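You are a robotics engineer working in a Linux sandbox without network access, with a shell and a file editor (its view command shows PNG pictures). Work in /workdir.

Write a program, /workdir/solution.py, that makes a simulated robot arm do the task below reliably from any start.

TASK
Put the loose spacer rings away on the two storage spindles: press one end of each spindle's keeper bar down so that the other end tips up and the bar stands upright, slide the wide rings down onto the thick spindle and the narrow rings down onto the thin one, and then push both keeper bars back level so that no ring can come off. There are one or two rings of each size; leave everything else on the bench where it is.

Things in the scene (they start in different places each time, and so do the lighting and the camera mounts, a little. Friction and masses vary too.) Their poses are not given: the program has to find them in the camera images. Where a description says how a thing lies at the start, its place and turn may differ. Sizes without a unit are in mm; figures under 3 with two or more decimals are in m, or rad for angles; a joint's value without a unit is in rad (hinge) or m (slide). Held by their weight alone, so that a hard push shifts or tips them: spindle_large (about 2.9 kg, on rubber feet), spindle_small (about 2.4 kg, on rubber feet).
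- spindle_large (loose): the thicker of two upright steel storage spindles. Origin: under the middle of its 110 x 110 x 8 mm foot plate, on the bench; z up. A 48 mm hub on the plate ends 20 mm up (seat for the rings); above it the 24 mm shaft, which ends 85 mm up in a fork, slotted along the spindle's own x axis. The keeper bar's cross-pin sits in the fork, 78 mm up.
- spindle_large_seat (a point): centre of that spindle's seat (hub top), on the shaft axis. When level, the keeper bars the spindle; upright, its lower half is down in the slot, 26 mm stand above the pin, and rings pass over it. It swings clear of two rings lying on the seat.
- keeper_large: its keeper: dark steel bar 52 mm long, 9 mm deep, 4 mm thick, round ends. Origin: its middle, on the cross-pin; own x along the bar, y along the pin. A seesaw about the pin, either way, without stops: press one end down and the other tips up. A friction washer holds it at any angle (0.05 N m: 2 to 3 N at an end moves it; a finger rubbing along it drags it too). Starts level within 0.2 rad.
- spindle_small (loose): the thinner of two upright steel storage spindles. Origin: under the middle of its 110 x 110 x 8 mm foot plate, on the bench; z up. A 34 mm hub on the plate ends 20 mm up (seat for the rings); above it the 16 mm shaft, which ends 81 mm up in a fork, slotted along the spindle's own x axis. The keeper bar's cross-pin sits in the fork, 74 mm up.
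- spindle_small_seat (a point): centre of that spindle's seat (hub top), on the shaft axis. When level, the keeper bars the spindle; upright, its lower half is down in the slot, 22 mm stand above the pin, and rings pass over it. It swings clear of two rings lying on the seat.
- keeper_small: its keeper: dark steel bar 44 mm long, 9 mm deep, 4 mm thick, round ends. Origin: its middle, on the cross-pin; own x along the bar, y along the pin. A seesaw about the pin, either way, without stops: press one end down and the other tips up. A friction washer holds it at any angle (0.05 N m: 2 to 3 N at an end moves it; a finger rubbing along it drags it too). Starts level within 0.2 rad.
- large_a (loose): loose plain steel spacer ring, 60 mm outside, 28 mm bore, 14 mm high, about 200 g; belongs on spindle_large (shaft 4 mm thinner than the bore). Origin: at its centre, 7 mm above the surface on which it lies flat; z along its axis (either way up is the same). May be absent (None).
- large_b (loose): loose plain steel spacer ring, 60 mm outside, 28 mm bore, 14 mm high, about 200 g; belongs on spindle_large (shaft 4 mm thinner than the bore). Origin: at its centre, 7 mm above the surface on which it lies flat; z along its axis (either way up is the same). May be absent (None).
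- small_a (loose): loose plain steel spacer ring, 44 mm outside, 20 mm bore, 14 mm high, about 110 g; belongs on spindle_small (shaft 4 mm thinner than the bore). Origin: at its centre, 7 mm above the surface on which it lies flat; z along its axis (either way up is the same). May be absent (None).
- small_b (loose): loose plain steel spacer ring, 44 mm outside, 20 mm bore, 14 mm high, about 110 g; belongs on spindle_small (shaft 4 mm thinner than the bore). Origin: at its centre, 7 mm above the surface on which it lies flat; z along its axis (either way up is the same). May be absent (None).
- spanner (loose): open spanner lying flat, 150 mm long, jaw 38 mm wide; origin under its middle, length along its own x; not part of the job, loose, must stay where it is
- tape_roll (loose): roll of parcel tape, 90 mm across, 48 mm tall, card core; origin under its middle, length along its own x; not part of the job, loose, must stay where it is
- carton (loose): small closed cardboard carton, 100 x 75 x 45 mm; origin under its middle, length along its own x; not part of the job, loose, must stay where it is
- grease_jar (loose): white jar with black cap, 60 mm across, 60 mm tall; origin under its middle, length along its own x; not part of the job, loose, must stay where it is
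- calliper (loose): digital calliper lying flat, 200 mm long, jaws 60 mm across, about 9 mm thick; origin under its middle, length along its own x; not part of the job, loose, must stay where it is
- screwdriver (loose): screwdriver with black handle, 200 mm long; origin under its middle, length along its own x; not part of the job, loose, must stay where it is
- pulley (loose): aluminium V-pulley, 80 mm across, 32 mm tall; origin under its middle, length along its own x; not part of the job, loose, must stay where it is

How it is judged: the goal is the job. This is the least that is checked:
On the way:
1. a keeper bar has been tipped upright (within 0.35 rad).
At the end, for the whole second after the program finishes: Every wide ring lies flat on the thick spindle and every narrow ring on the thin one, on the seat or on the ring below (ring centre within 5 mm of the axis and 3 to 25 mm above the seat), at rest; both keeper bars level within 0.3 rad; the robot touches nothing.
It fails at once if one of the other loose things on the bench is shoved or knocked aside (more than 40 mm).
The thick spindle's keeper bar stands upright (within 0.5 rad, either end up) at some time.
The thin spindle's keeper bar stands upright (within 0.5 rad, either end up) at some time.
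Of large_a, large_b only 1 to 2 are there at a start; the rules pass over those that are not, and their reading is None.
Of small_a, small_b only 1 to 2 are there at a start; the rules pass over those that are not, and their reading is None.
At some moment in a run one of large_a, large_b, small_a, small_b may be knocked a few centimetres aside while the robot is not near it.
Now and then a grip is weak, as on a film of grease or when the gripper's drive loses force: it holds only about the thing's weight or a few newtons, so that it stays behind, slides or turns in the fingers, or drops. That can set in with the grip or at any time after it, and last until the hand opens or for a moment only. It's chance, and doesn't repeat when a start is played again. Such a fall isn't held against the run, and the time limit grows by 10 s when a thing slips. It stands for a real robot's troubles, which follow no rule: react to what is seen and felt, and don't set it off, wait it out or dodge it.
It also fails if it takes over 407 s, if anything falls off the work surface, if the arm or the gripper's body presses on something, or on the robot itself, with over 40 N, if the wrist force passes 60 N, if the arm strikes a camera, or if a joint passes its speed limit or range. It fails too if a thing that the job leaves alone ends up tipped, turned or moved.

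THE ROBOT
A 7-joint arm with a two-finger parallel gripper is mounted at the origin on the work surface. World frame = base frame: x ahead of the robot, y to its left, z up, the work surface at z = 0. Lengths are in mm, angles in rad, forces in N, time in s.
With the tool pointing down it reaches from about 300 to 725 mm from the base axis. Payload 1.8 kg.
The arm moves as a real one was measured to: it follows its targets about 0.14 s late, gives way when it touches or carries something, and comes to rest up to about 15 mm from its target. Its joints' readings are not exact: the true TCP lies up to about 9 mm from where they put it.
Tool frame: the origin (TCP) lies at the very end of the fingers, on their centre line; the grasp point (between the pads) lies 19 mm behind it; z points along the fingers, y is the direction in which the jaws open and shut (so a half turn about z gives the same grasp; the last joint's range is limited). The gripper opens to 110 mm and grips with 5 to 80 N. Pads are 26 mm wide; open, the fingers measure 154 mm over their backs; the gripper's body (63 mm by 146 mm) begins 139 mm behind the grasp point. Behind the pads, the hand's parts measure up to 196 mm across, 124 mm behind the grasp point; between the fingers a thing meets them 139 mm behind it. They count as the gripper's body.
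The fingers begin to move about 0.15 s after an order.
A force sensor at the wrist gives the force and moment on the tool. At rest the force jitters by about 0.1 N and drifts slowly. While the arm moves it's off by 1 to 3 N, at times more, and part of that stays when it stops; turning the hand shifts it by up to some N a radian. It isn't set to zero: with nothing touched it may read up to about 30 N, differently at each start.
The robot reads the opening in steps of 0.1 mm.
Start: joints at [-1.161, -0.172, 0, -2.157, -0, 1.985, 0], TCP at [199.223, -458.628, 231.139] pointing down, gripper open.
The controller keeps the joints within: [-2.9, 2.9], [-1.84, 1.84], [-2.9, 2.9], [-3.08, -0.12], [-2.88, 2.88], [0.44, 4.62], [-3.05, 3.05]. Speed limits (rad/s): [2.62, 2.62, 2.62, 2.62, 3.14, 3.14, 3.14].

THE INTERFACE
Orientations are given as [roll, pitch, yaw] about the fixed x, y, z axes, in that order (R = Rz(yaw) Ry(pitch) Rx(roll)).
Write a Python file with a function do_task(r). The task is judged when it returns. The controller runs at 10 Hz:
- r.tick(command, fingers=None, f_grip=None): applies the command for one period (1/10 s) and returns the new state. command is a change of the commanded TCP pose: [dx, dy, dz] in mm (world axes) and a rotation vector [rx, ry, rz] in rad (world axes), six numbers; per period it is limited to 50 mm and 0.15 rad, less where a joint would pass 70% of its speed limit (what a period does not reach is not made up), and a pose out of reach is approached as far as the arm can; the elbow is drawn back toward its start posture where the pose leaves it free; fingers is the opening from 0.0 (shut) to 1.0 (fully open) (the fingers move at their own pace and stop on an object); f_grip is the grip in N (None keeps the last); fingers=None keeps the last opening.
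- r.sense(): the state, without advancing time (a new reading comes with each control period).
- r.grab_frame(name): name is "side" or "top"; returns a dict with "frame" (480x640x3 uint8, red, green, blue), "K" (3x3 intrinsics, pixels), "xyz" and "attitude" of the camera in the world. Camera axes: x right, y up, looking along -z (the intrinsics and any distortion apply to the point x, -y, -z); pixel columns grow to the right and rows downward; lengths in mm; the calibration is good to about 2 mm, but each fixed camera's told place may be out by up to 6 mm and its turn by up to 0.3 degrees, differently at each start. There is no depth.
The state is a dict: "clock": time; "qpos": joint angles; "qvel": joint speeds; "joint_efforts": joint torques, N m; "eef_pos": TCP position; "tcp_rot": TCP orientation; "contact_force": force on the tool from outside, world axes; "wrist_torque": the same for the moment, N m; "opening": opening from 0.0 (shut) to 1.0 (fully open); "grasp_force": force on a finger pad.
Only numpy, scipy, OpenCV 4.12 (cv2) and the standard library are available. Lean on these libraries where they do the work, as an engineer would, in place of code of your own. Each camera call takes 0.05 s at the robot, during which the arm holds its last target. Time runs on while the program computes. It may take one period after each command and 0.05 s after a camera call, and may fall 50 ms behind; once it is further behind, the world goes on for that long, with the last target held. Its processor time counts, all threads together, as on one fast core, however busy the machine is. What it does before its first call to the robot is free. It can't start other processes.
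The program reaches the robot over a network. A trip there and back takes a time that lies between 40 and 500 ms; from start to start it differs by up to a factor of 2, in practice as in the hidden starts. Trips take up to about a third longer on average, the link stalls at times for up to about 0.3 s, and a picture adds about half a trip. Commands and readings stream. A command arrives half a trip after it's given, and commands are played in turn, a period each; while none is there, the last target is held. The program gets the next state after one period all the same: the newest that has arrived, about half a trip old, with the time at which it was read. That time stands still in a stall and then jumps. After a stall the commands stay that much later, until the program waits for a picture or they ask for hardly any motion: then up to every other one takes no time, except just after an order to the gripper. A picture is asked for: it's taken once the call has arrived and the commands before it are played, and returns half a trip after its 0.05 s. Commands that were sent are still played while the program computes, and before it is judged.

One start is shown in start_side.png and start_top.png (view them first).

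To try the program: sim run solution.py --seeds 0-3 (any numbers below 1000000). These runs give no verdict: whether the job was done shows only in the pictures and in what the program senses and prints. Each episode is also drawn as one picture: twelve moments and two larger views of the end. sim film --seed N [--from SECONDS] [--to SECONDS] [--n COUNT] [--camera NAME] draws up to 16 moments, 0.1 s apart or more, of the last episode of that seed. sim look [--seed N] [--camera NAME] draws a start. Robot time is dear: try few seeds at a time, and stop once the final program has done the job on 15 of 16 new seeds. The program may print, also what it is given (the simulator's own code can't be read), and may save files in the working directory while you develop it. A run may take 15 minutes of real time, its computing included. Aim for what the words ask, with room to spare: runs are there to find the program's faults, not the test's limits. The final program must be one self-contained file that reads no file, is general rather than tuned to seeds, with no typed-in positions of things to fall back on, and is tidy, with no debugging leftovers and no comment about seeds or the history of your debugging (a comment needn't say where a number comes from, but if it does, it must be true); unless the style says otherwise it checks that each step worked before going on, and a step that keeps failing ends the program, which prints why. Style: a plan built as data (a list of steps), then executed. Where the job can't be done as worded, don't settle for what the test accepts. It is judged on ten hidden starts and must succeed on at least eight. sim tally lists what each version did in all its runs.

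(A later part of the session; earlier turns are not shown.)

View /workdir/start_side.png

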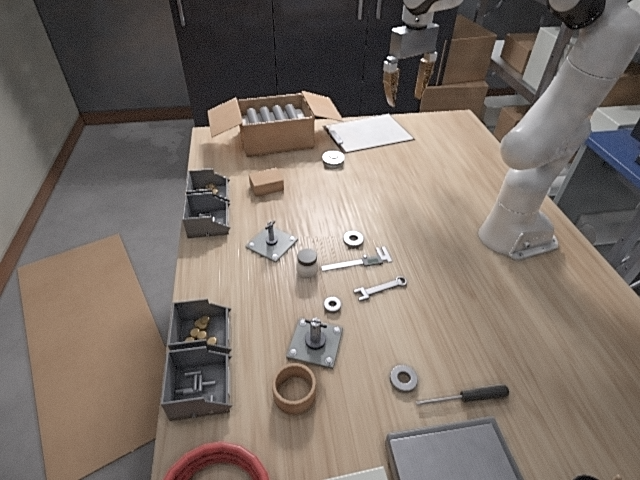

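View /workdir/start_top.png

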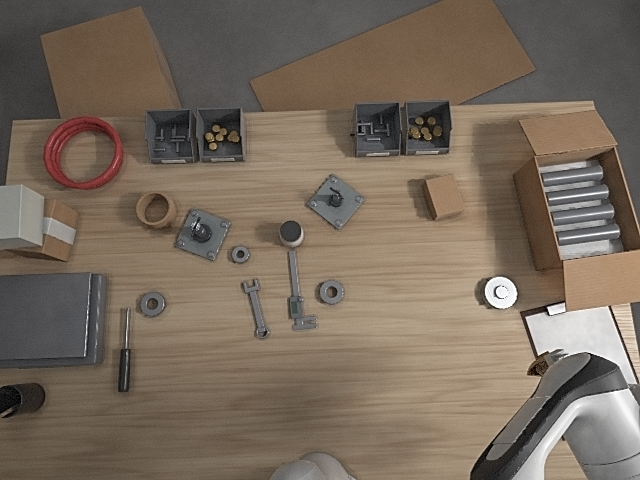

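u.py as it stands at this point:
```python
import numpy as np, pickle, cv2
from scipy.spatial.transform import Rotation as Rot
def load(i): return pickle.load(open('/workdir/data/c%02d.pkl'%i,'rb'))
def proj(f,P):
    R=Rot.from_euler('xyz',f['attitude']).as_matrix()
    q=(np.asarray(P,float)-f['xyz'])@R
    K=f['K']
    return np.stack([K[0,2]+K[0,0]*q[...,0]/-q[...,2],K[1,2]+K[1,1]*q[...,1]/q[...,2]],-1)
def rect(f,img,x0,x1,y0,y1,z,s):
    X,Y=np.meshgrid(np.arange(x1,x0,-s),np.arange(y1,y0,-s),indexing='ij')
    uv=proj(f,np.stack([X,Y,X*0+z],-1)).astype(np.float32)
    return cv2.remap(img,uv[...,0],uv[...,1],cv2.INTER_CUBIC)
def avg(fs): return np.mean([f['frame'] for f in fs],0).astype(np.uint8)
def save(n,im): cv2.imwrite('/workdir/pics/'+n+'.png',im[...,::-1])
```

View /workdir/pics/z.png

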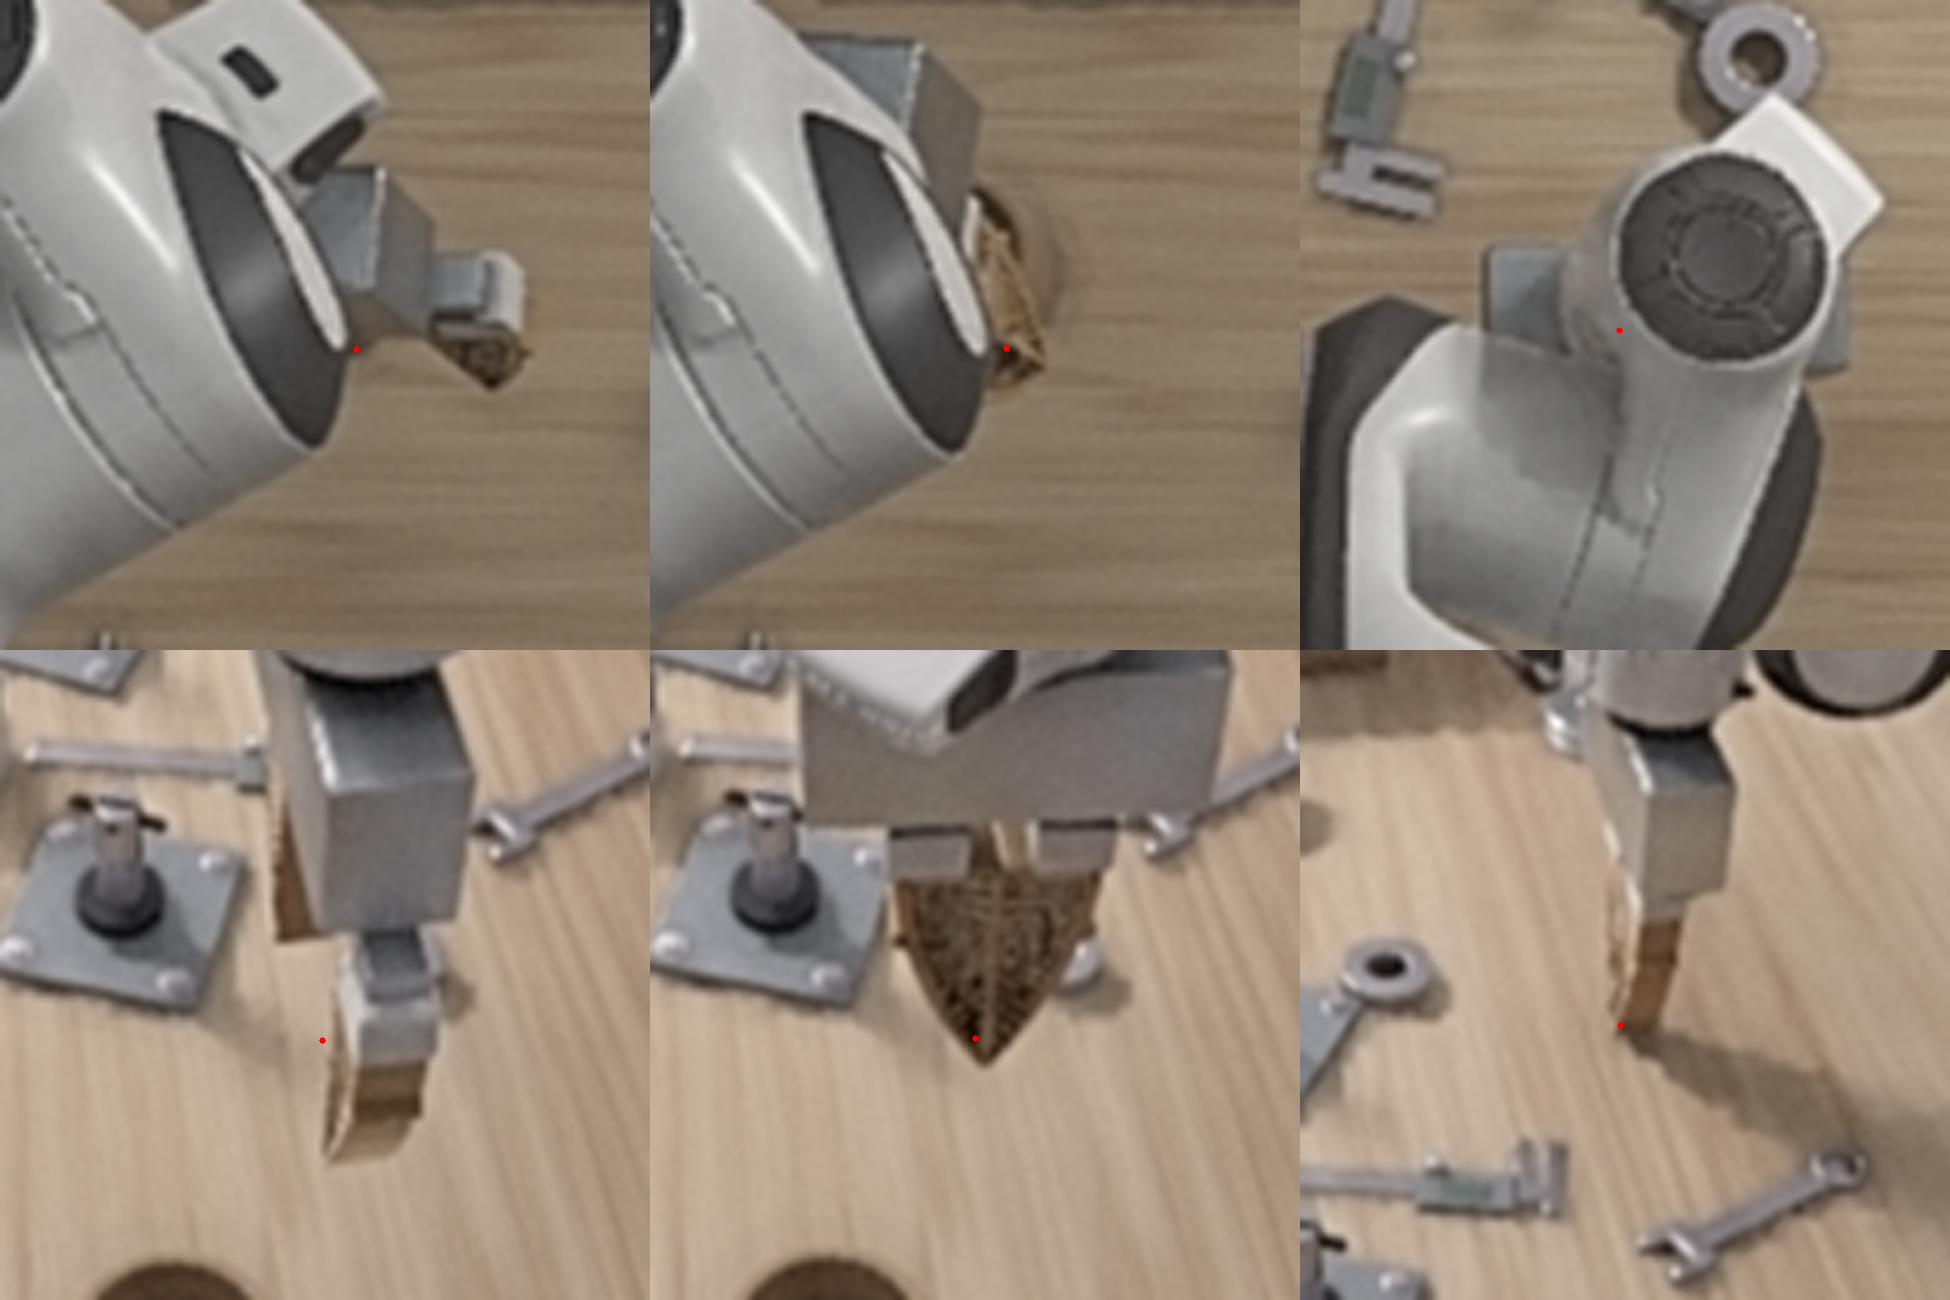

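```bash
cd /workdir; cat >> u.py <<'E'
DH=[(0,333,0),(0,0,-np.pi/2),(0,316,np.pi/2),(82.5,0,np.pi/2),(-82.5,384,-np.pi/2),(0,0,np.pi/2),(88,0,np.pi/2)]
def frames(q):
    T=np.eye(4);o=[]
    for (a,d,al),t in zip(DH,q):
        ca,sa,c,s=np.cos(al),np.sin(al),np.cos(t),np.sin(t)
        T=T@np.array([[c,-s,0,a],[s*ca,c*ca,-sa,-d*sa],[s*sa,c*sa,ca,d*ca],[0,0,0,1]]);o.append(T)
    return o
E
python3 -c "
from u import *
L,F=pickle.load(open('e1.pkl','rb'))
np.set_printoptions(precision=3,suppress=True,linewidth=200)
for i in (0,70,150,300,390):
  s=L[i];T=frames(s['qpos'])[-1];print(T[:3,:3].T@(s['eef_pos']-T[:3,3]),Rot.from_matrix(T[:3,:3].T@Rot.from_euler('xyz',s['tcp_rot']).as_matrix()).as_rotvec())
for i in list(range(0,170,4))+list(range(170,400,4)):
  s=L[i];print(i,s['qpos'],s['joint_efforts'].round(2))
"; python3 -c "import matplotlib"
```

```text
[  0.   -0.  348.3] [ 0. -0. -0.]
[ -0.   -0.  348.3] [ 0. -0.  0.]
[  0.   -0.  348.3] [ 0.  0. -0.]
[  0.   -0.  348.3] [ 0.  0. -0.]
[  0.   -0.  348.3] [0. 0. 0.]
0 [-1.161 -0.172  0.    -2.157 -0.     1.985 -0.   ] [ -0.   -26.95  -0.15  25.09   0.72   2.63  -0.02]
4 [-1.161 -0.172  0.001 -2.157 -0.     1.985 -0.   ] [  1.06 -27.15   0.7   24.75   0.78   2.59  -0.28]
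8 [-1.133 -0.173  0.027 -2.168  0.     1.985 -0.024] [  1.23 -29.46   0.67  24.66   1.17   2.87  -0.38]
12 [-1.099 -0.18   0.051 -2.185  0.     1.986 -0.054] [  0.99 -29.3    0.27  24.7    1.54   2.98  -0.37]
16 [-0.98  -0.218  0.123 -2.24   0.015  2.007 -0.163] [  2.9  -26.86   1.61  24.45   1.69   2.97  -0.33]
20 [-0.849 -0.218  0.193 -2.25   0.029  2.028 -0.25 ] [ -0.29 -23.55  -2.07  24.69   1.51   2.98  -0.36]
24 [-0.731 -0.181  0.239 -2.235  0.03   2.058 -0.337] [ -0.02 -24.79  -1.8   26.54   1.05   3.04  -0.35]
28 [-0.659 -0.123  0.247 -2.184  0.03   2.062 -0.387] [  0.01 -27.22  -1.8   26.18   0.43   2.98  -0.37]
32 [-0.629 -0.107  0.231 -2.169  0.03   2.062 -0.398] [  0.64 -27.7   -1.6   26.25   0.24   2.92  -0.39]
36 [-0.599 -0.107  0.2   -2.169  0.03   2.062 -0.399] [  0.6  -27.86  -1.53  26.21   0.11   2.91  -0.35]
40 [-0.575 -0.107  0.176 -2.169  0.03   2.062 -0.399] [  0.62 -28.03  -1.42  26.19  -0.     2.91  -0.33]
44 [-0.552 -0.106  0.153 -2.169  0.03   2.062 -0.399] [  0.62 -28.2   -1.34  26.21  -0.11   2.91  -0.31]
48 [-0.52  -0.106  0.145 -2.169  0.03   2.062 -0.394] [  1.75 -28.42   0.65  24.51   0.37   2.78   0.43]
52 [-0.419 -0.106  0.193 -2.187  0.03   2.073 -0.254] [  1.18 -29.22   0.24  24.18   0.94   2.96   0.41]
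56 [-0.286 -0.099  0.286 -2.202  0.03   2.103 -0.03 ] [  0.67 -26.53  -0.52  24.94   0.78   2.9    0.39]
60 [-0.148 -0.027  0.361 -2.155  0.017  2.131  0.193] [  0.33 -28.39  -0.22  25.97  -0.21   2.98   0.38]
64 [ 0.019  0.141  0.387 -1.991 -0.054  2.131  0.42 ] [  0.28 -34.57   1.77  25.68  -0.17   2.19   0.36]
68 [ 0.139  0.268  0.367 -1.847 -0.092  2.105  0.528] [ -0.11 -39.65   2.43  25.68  -0.16   2.22   0.36]
72 [ 0.202  0.299  0.315 -1.803 -0.093  2.093  0.54 ] [  1.13 -41.04   3.35  25.84   0.53   2.26   0.25]
76 [ 0.246  0.299  0.267 -1.8   -0.093  2.093  0.54 ] [  1.   -41.87   2.74  25.94   1.27   2.3    0.15]
80 [ 0.32   0.299  0.187 -1.795 -0.078  2.093  0.54 ] [  1.06 -42.91   1.96  25.96   1.55   2.31  -0.15]
84 [ 0.324  0.299  0.184 -1.795 -0.078  2.093  0.533] [  1.08 -42.97   1.91  25.97   1.56   2.33  -0.43]
88 [ 0.33   0.299  0.177 -1.795 -0.076  2.093  0.364] [  0.82 -43.03   1.89  25.98   1.55   2.33  -0.4 ]
92 [ 0.33   0.299  0.177 -1.795 -0.076  2.093 -0.031] [  0.04 -43.02   2.82  26.     1.36   2.35  -0.35]
96 [ 0.33   0.299  0.18  -1.795 -0.076  2.093 -0.447] [ -1.14 -42.95   2.97  26.01   1.13   2.35  -0.31]
100 [ 0.329  0.299  0.183 -1.795 -0.076  2.093 -0.813] [ -1.13 -42.9    2.94  26.01   1.07   2.35  -0.32]
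104 [ 0.329  0.299  0.183 -1.795 -0.076  2.093 -0.942] [ -0.12 -42.95   1.8   26.01   1.33   2.36  -0.36]
108 [ 0.332  0.299  0.174 -1.795 -0.074  2.093 -0.953] [  1.35 -43.14   2.03  26.03   1.61   2.4   -0.38]
112 [ 0.349  0.299  0.156 -1.794 -0.068  2.093 -0.957] [  1.02 -43.33   1.62  26.04   1.6    2.4   -0.39]
116 [ 0.372  0.299  0.131 -1.793 -0.06   2.093 -0.962] [  1.09 -43.55   1.4   26.04   1.6    2.39  -0.39]
120 [ 0.388  0.299  0.113 -1.793 -0.054  2.093 -0.966] [  1.07 -43.71   1.21  26.05   1.6    2.4   -0.38]
124 [ 0.401  0.299  0.099 -1.792 -0.049  2.093 -0.969] [  1.08 -43.81   1.07  26.06   1.6    2.41  -0.39]
128 [ 0.413  0.299  0.086 -1.792 -0.045  2.093 -0.972] [  1.07 -43.9    0.94  26.06   1.6    2.41  -0.39]
132 [ 0.43   0.299  0.067 -1.792 -0.039  2.093 -0.976] [  1.08 -43.99   0.73  26.06   1.59   2.41  -0.39]
136 [ 0.431  0.299  0.061 -1.792 -0.035  2.093 -0.976] [  0.15 -44.7   -0.14  24.13   1.58   2.37   0.15]
140 [ 0.431  0.25   0.006 -1.877 -0.018  2.114 -0.911] [ -1.79 -44.51  -0.5   23.49   1.53   2.9    0.4 ]
144 [ 0.389  0.104 -0.065 -2.099 -0.014  2.185 -0.747] [ -1.47 -38.38  -0.58  23.13   1.33   2.91   0.35]
148 [ 0.282 -0.061 -0.143 -2.337 -0.014  2.254 -0.561] [ -1.1  -31.3    0.11  22.69  -0.13   2.94   0.33]
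152 [ 0.142 -0.169 -0.207 -2.487 -0.039  2.299 -0.412] [ -0.8  -26.49   0.98  22.23  -0.25   2.96   0.34]
156 [ 0.004 -0.214 -0.245 -2.557 -0.061  2.328 -0.311] [ -0.82 -24.55   1.27  21.83  -0.27   2.96   0.36]
160 [-0.067 -0.217 -0.249 -2.572 -0.062  2.339 -0.283] [ -0.92 -24.38   2.46  21.62   0.04   2.96   0.39]
164 [-0.091 -0.217 -0.221 -2.572 -0.062  2.339 -0.279] [ -1.59 -24.4    1.53  21.57   0.54   2.94   0.36]
168 [-0.115 -0.217 -0.197 -2.573 -0.062  2.34  -0.279] [ -1.49 -24.45   1.48  21.59   0.86   2.95   0.29]
170 [-0.13  -0.217 -0.183 -2.573 -0.062  2.34  -0.279] [ -1.51 -24.48   1.39  21.59   1.08   2.95   0.25]
174 [-0.151 -0.217 -0.161 -2.574 -0.062  2.34  -0.279] [ -1.5  -24.51   1.26  21.6    1.39   2.95   0.19]
178 [-0.168 -0.217 -0.142 -2.574 -0.058  2.342 -0.279] [ -1.52 -24.2    1.15  21.99   1.44   2.96   0.13]
182 [-0.183 -0.217 -0.124 -2.574 -0.052  2.344 -0.279] [ -1.5  -23.88   1.05  22.43   1.44   2.97   0.07]
186 [-0.195 -0.217 -0.11  -2.574 -0.047  2.346 -0.279] [ -1.51 -23.59   0.98  22.86   1.44   2.98   0.02]
190 [-0.206 -0.217 -0.097 -2.574 -0.043  2.348 -0.279] [ -1.5  -23.28   0.9   23.3    1.45   2.98  -0.01]
194 [-0.214 -0.217 -0.086 -2.574 -0.04   2.35  -0.279] [ -1.51 -22.97   0.84  23.63   1.45   3.    -0.03]
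198 [-0.223 -0.217 -0.076 -2.572 -0.037  2.35  -0.279] [ -1.5  -22.86   0.78  23.57   1.44   2.97  -0.07]
202 [-0.23  -0.217 -0.069 -2.572 -0.035  2.35  -0.279] [ -1.52 -22.96   0.72  23.34   1.45   2.92  -0.11]
206 [-0.238 -0.217 -0.063 -2.572 -0.034  2.35  -0.279] [ -1.5  -23.22   0.71  22.76   1.45   2.81  -0.19]
210 [-0.244 -0.217 -0.059 -2.572 -0.034  2.35  -0.279] [ -1.5  -23.44   0.68  22.24   1.45   2.71  -0.24]
214 [-0.251 -0.217 -0.054 -2.572 -0.033  2.35  -0.279] [ -1.5  -23.72   0.65  21.67   1.45   2.59  -0.3 ]
218 [-0.256 -0.217 -0.05  -2.575 -0.033  2.35  -0.279] [ -1.51 -24.24   0.63  21.68   1.45   2.64  -0.35]
222 [-0.261 -0.217 -0.047 -2.578 -0.032  2.35  -0.279] [ -1.49 -24.54   0.63  21.68   1.44   2.67  -0.39]
226 [-0.264 -0.217 -0.043 -2.578 -0.031  2.35  -0.279] [ -1.51 -24.52   0.57  21.65   1.45   2.66  -0.39]
230 [-0.266 -0.217 -0.038 -2.579 -0.029  2.35  -0.28 ] [ -1.51 -24.66   0.55  21.61   1.45   2.66  -0.3 ]
234 [-0.266 -0.217 -0.032 -2.58  -0.026  2.35  -0.28 ] [ -1.48 -24.82   0.53  21.61   1.44   2.68  -0.2 ]
238 [-0.266 -0.218 -0.026 -2.581 -0.023  2.35  -0.28 ] [ -1.38 -24.9    0.49  21.59   1.44   2.68  -0.09]
242 [-0.266 -0.22  -0.021 -2.584 -0.021  2.35  -0.28 ] [ -1.26 -24.79   0.46  21.58   1.44   2.67   0.01]
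246 [-0.266 -0.222 -0.016 -2.586 -0.018  2.35  -0.28 ] [ -1.08 -24.7    0.43  21.58   1.44   2.67   0.1 ]
250 [-0.266 -0.224 -0.014 -2.587 -0.018  2.35  -0.28 ] [ -1.08 -24.64   0.39  21.59   1.43   2.67   0.12]
254 [-0.266 -0.224 -0.014 -2.587 -0.018  2.35  -0.28 ] [ -1.46 -24.59  -0.07  21.69   1.39   2.7    0.08]
258 [-0.269 -0.224 -0.014 -2.587 -0.018  2.35  -0.28 ] [ -1.49 -24.51  -0.33  21.85   1.3    2.73  -0.03]
262 [-0.273 -0.224 -0.014 -2.587 -0.018  2.35  -0.28 ] [ -1.5  -24.44  -0.51  22.     1.21   2.76  -0.14]
266 [-0.278 -0.224 -0.014 -2.587 -0.018  2.35  -0.28 ] [ -1.49 -24.35  -0.68  22.17   1.12   2.8   -0.28]
270 [-0.282 -0.224 -0.015 -2.587 -0.018  2.35  -0.28 ] [ -1.51 -24.27  -0.74  22.34   1.05   2.83  -0.39]
274 [-0.286 -0.224 -0.016 -2.587 -0.018  2.35  -0.284] [ -1.45 -24.24  -0.62  22.41   1.05   2.84  -0.39]
278 [-0.286 -0.224 -0.016 -2.587 -0.018  2.35  -0.284] [ -1.51 -24.27  -0.54  22.46   1.07   2.84  -0.39]
282 [-0.286 -0.224 -0.016 -2.587 -0.018  2.35  -0.284] [ -1.5  -24.74  -0.43  22.9    1.08   2.69  -0.39]
286 [-0.287 -0.23  -0.016 -2.587 -0.018  2.35  -0.285] [ -1.49 -24.5   -0.35  23.01   1.1    2.41  -0.39]
290 [-0.287 -0.236 -0.016 -2.587 -0.018  2.348 -0.285] [ -1.49 -24.41  -0.27  23.29   1.11   2.29  -0.39]
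294 [-0.288 -0.243 -0.016 -2.587 -0.018  2.341 -0.285] [ -1.49 -24.2   -0.21  23.6    1.13   2.3   -0.38]
298 [-0.288 -0.25  -0.016 -2.587 -0.018  2.334 -0.285] [ -1.49 -24.    -0.16  23.82   1.14   2.3   -0.39]
302 [-0.288 -0.252 -0.016 -2.587 -0.018  2.333 -0.286] [ -1.49 -23.94  -0.12  23.82   1.16   2.3   -0.39]
306 [-0.288 -0.252 -0.016 -2.587 -0.018  2.333 -0.286] [ -1.49 -23.61  -0.07  23.52   1.16   2.36  -0.39]
310 [-0.288 -0.252 -0.016 -2.587 -0.018  2.333 -0.286] [ -1.49 -22.94  -0.04  22.93   1.16   2.47  -0.39]
314 [-0.289 -0.252 -0.016 -2.587 -0.018  2.333 -0.286] [ -1.5  -22.39  -0.02  22.44   1.17   2.57  -0.39]
318 [-0.289 -0.252 -0.016 -2.587 -0.018  2.333 -0.286] [ -1.49 -21.76   0.02  21.91   1.17   2.69  -0.39]
322 [-0.289 -0.252 -0.016 -2.59  -0.018  2.333 -0.287] [ -1.49 -21.4    0.05  21.93   1.18   2.98  -0.39]
326 [-0.289 -0.252 -0.016 -2.594 -0.018  2.336 -0.287] [ -1.49 -21.22   0.06  21.93   1.18   3.    -0.39]
330 [-0.289 -0.252 -0.016 -2.594 -0.018  2.336 -0.287] [ -1.49 -21.08   0.08  21.8    1.19   3.01  -0.39]
334 [-0.289 -0.226 -0.016 -2.617 -0.018  2.393 -0.287] [ -1.5  -20.26   0.09  20.82   1.16   2.98  -0.38]
338 [-0.289 -0.129 -0.016 -2.649 -0.018  2.519 -0.287] [ -1.52 -23.83   0.12  19.97   1.12   3.04  -0.38]
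342 [-0.29  -0.074 -0.016 -2.652 -0.018  2.569 -0.287] [ -1.53 -24.94   0.16  19.26   1.09   2.99  -0.37]
346 [-0.29  -0.074 -0.016 -2.652 -0.018  2.57  -0.287] [ -1.53 -24.94   0.16  19.26   1.09   2.98  -0.37]
350 [-0.29  -0.074 -0.016 -2.652 -0.018  2.57  -0.287] [ -1.53 -24.94   0.16  19.26   1.08   2.99  -0.37]
354 [-0.29  -0.073 -0.016 -2.652 -0.018  2.573 -0.287] [ -1.53 -24.     0.17  18.55   1.08   2.98  -0.37]
358 [-0.29  -0.063 -0.016 -2.652 -0.018  2.583 -0.287] [ -1.54 -24.41   0.18  18.38   1.08   3.    -0.37]
362 [-0.29  -0.051 -0.016 -2.652 -0.018  2.596 -0.287] [ -1.54 -24.62   0.19  18.16   1.08   3.    -0.37]
366 [-0.29  -0.04  -0.016 -2.653 -0.018  2.608 -0.287] [ -1.54 -24.81   0.2   17.95   1.06   3.    -0.37]
370 [-0.29  -0.029 -0.016 -2.654 -0.018  2.619 -0.287] [ -1.55 -25.     0.21  17.78   1.06   3.    -0.37]
374 [-0.29  -0.017 -0.016 -2.655 -0.018  2.632 -0.287] [ -1.55 -25.22   0.21  17.54   1.05   3.    -0.37]
378 [-0.29  -0.012 -0.016 -2.655 -0.018  2.638 -0.287] [ -1.55 -24.4    0.22  17.     1.05   3.11  -0.37]
382 [-0.29  -0.012 -0.016 -2.656 -0.018  2.641 -0.287] [ -1.54 -23.43   0.23  16.57   1.05   3.21  -0.37]
386 [-0.29  -0.012 -0.016 -2.657 -0.018  2.643 -0.287] [ -1.53 -22.46   0.24  16.12   1.04   3.31  -0.37]
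390 [-0.29  -0.012 -0.016 -2.659 -0.018  2.645 -0.287] [ -1.53 -21.43   0.24  15.66   1.04   3.43  -0.37]
394 [-0.29  -0.012 -0.016 -2.659 -0.018  2.647 -0.287] [ -1.53 -20.88   0.25  15.39   1.04   3.5   -0.37]
398 [-0.29  -0.012 -0.016 -2.659 -0.018  2.647 -0.287] [ -1.54 -20.88   0.25  15.4    1.04   3.51  -0.37]
Traceback (most recent call last):
  File "<string>", line 1, in <module>
    import matplotlib
ModuleNotFoundError: No module named 'matplotlib'
```

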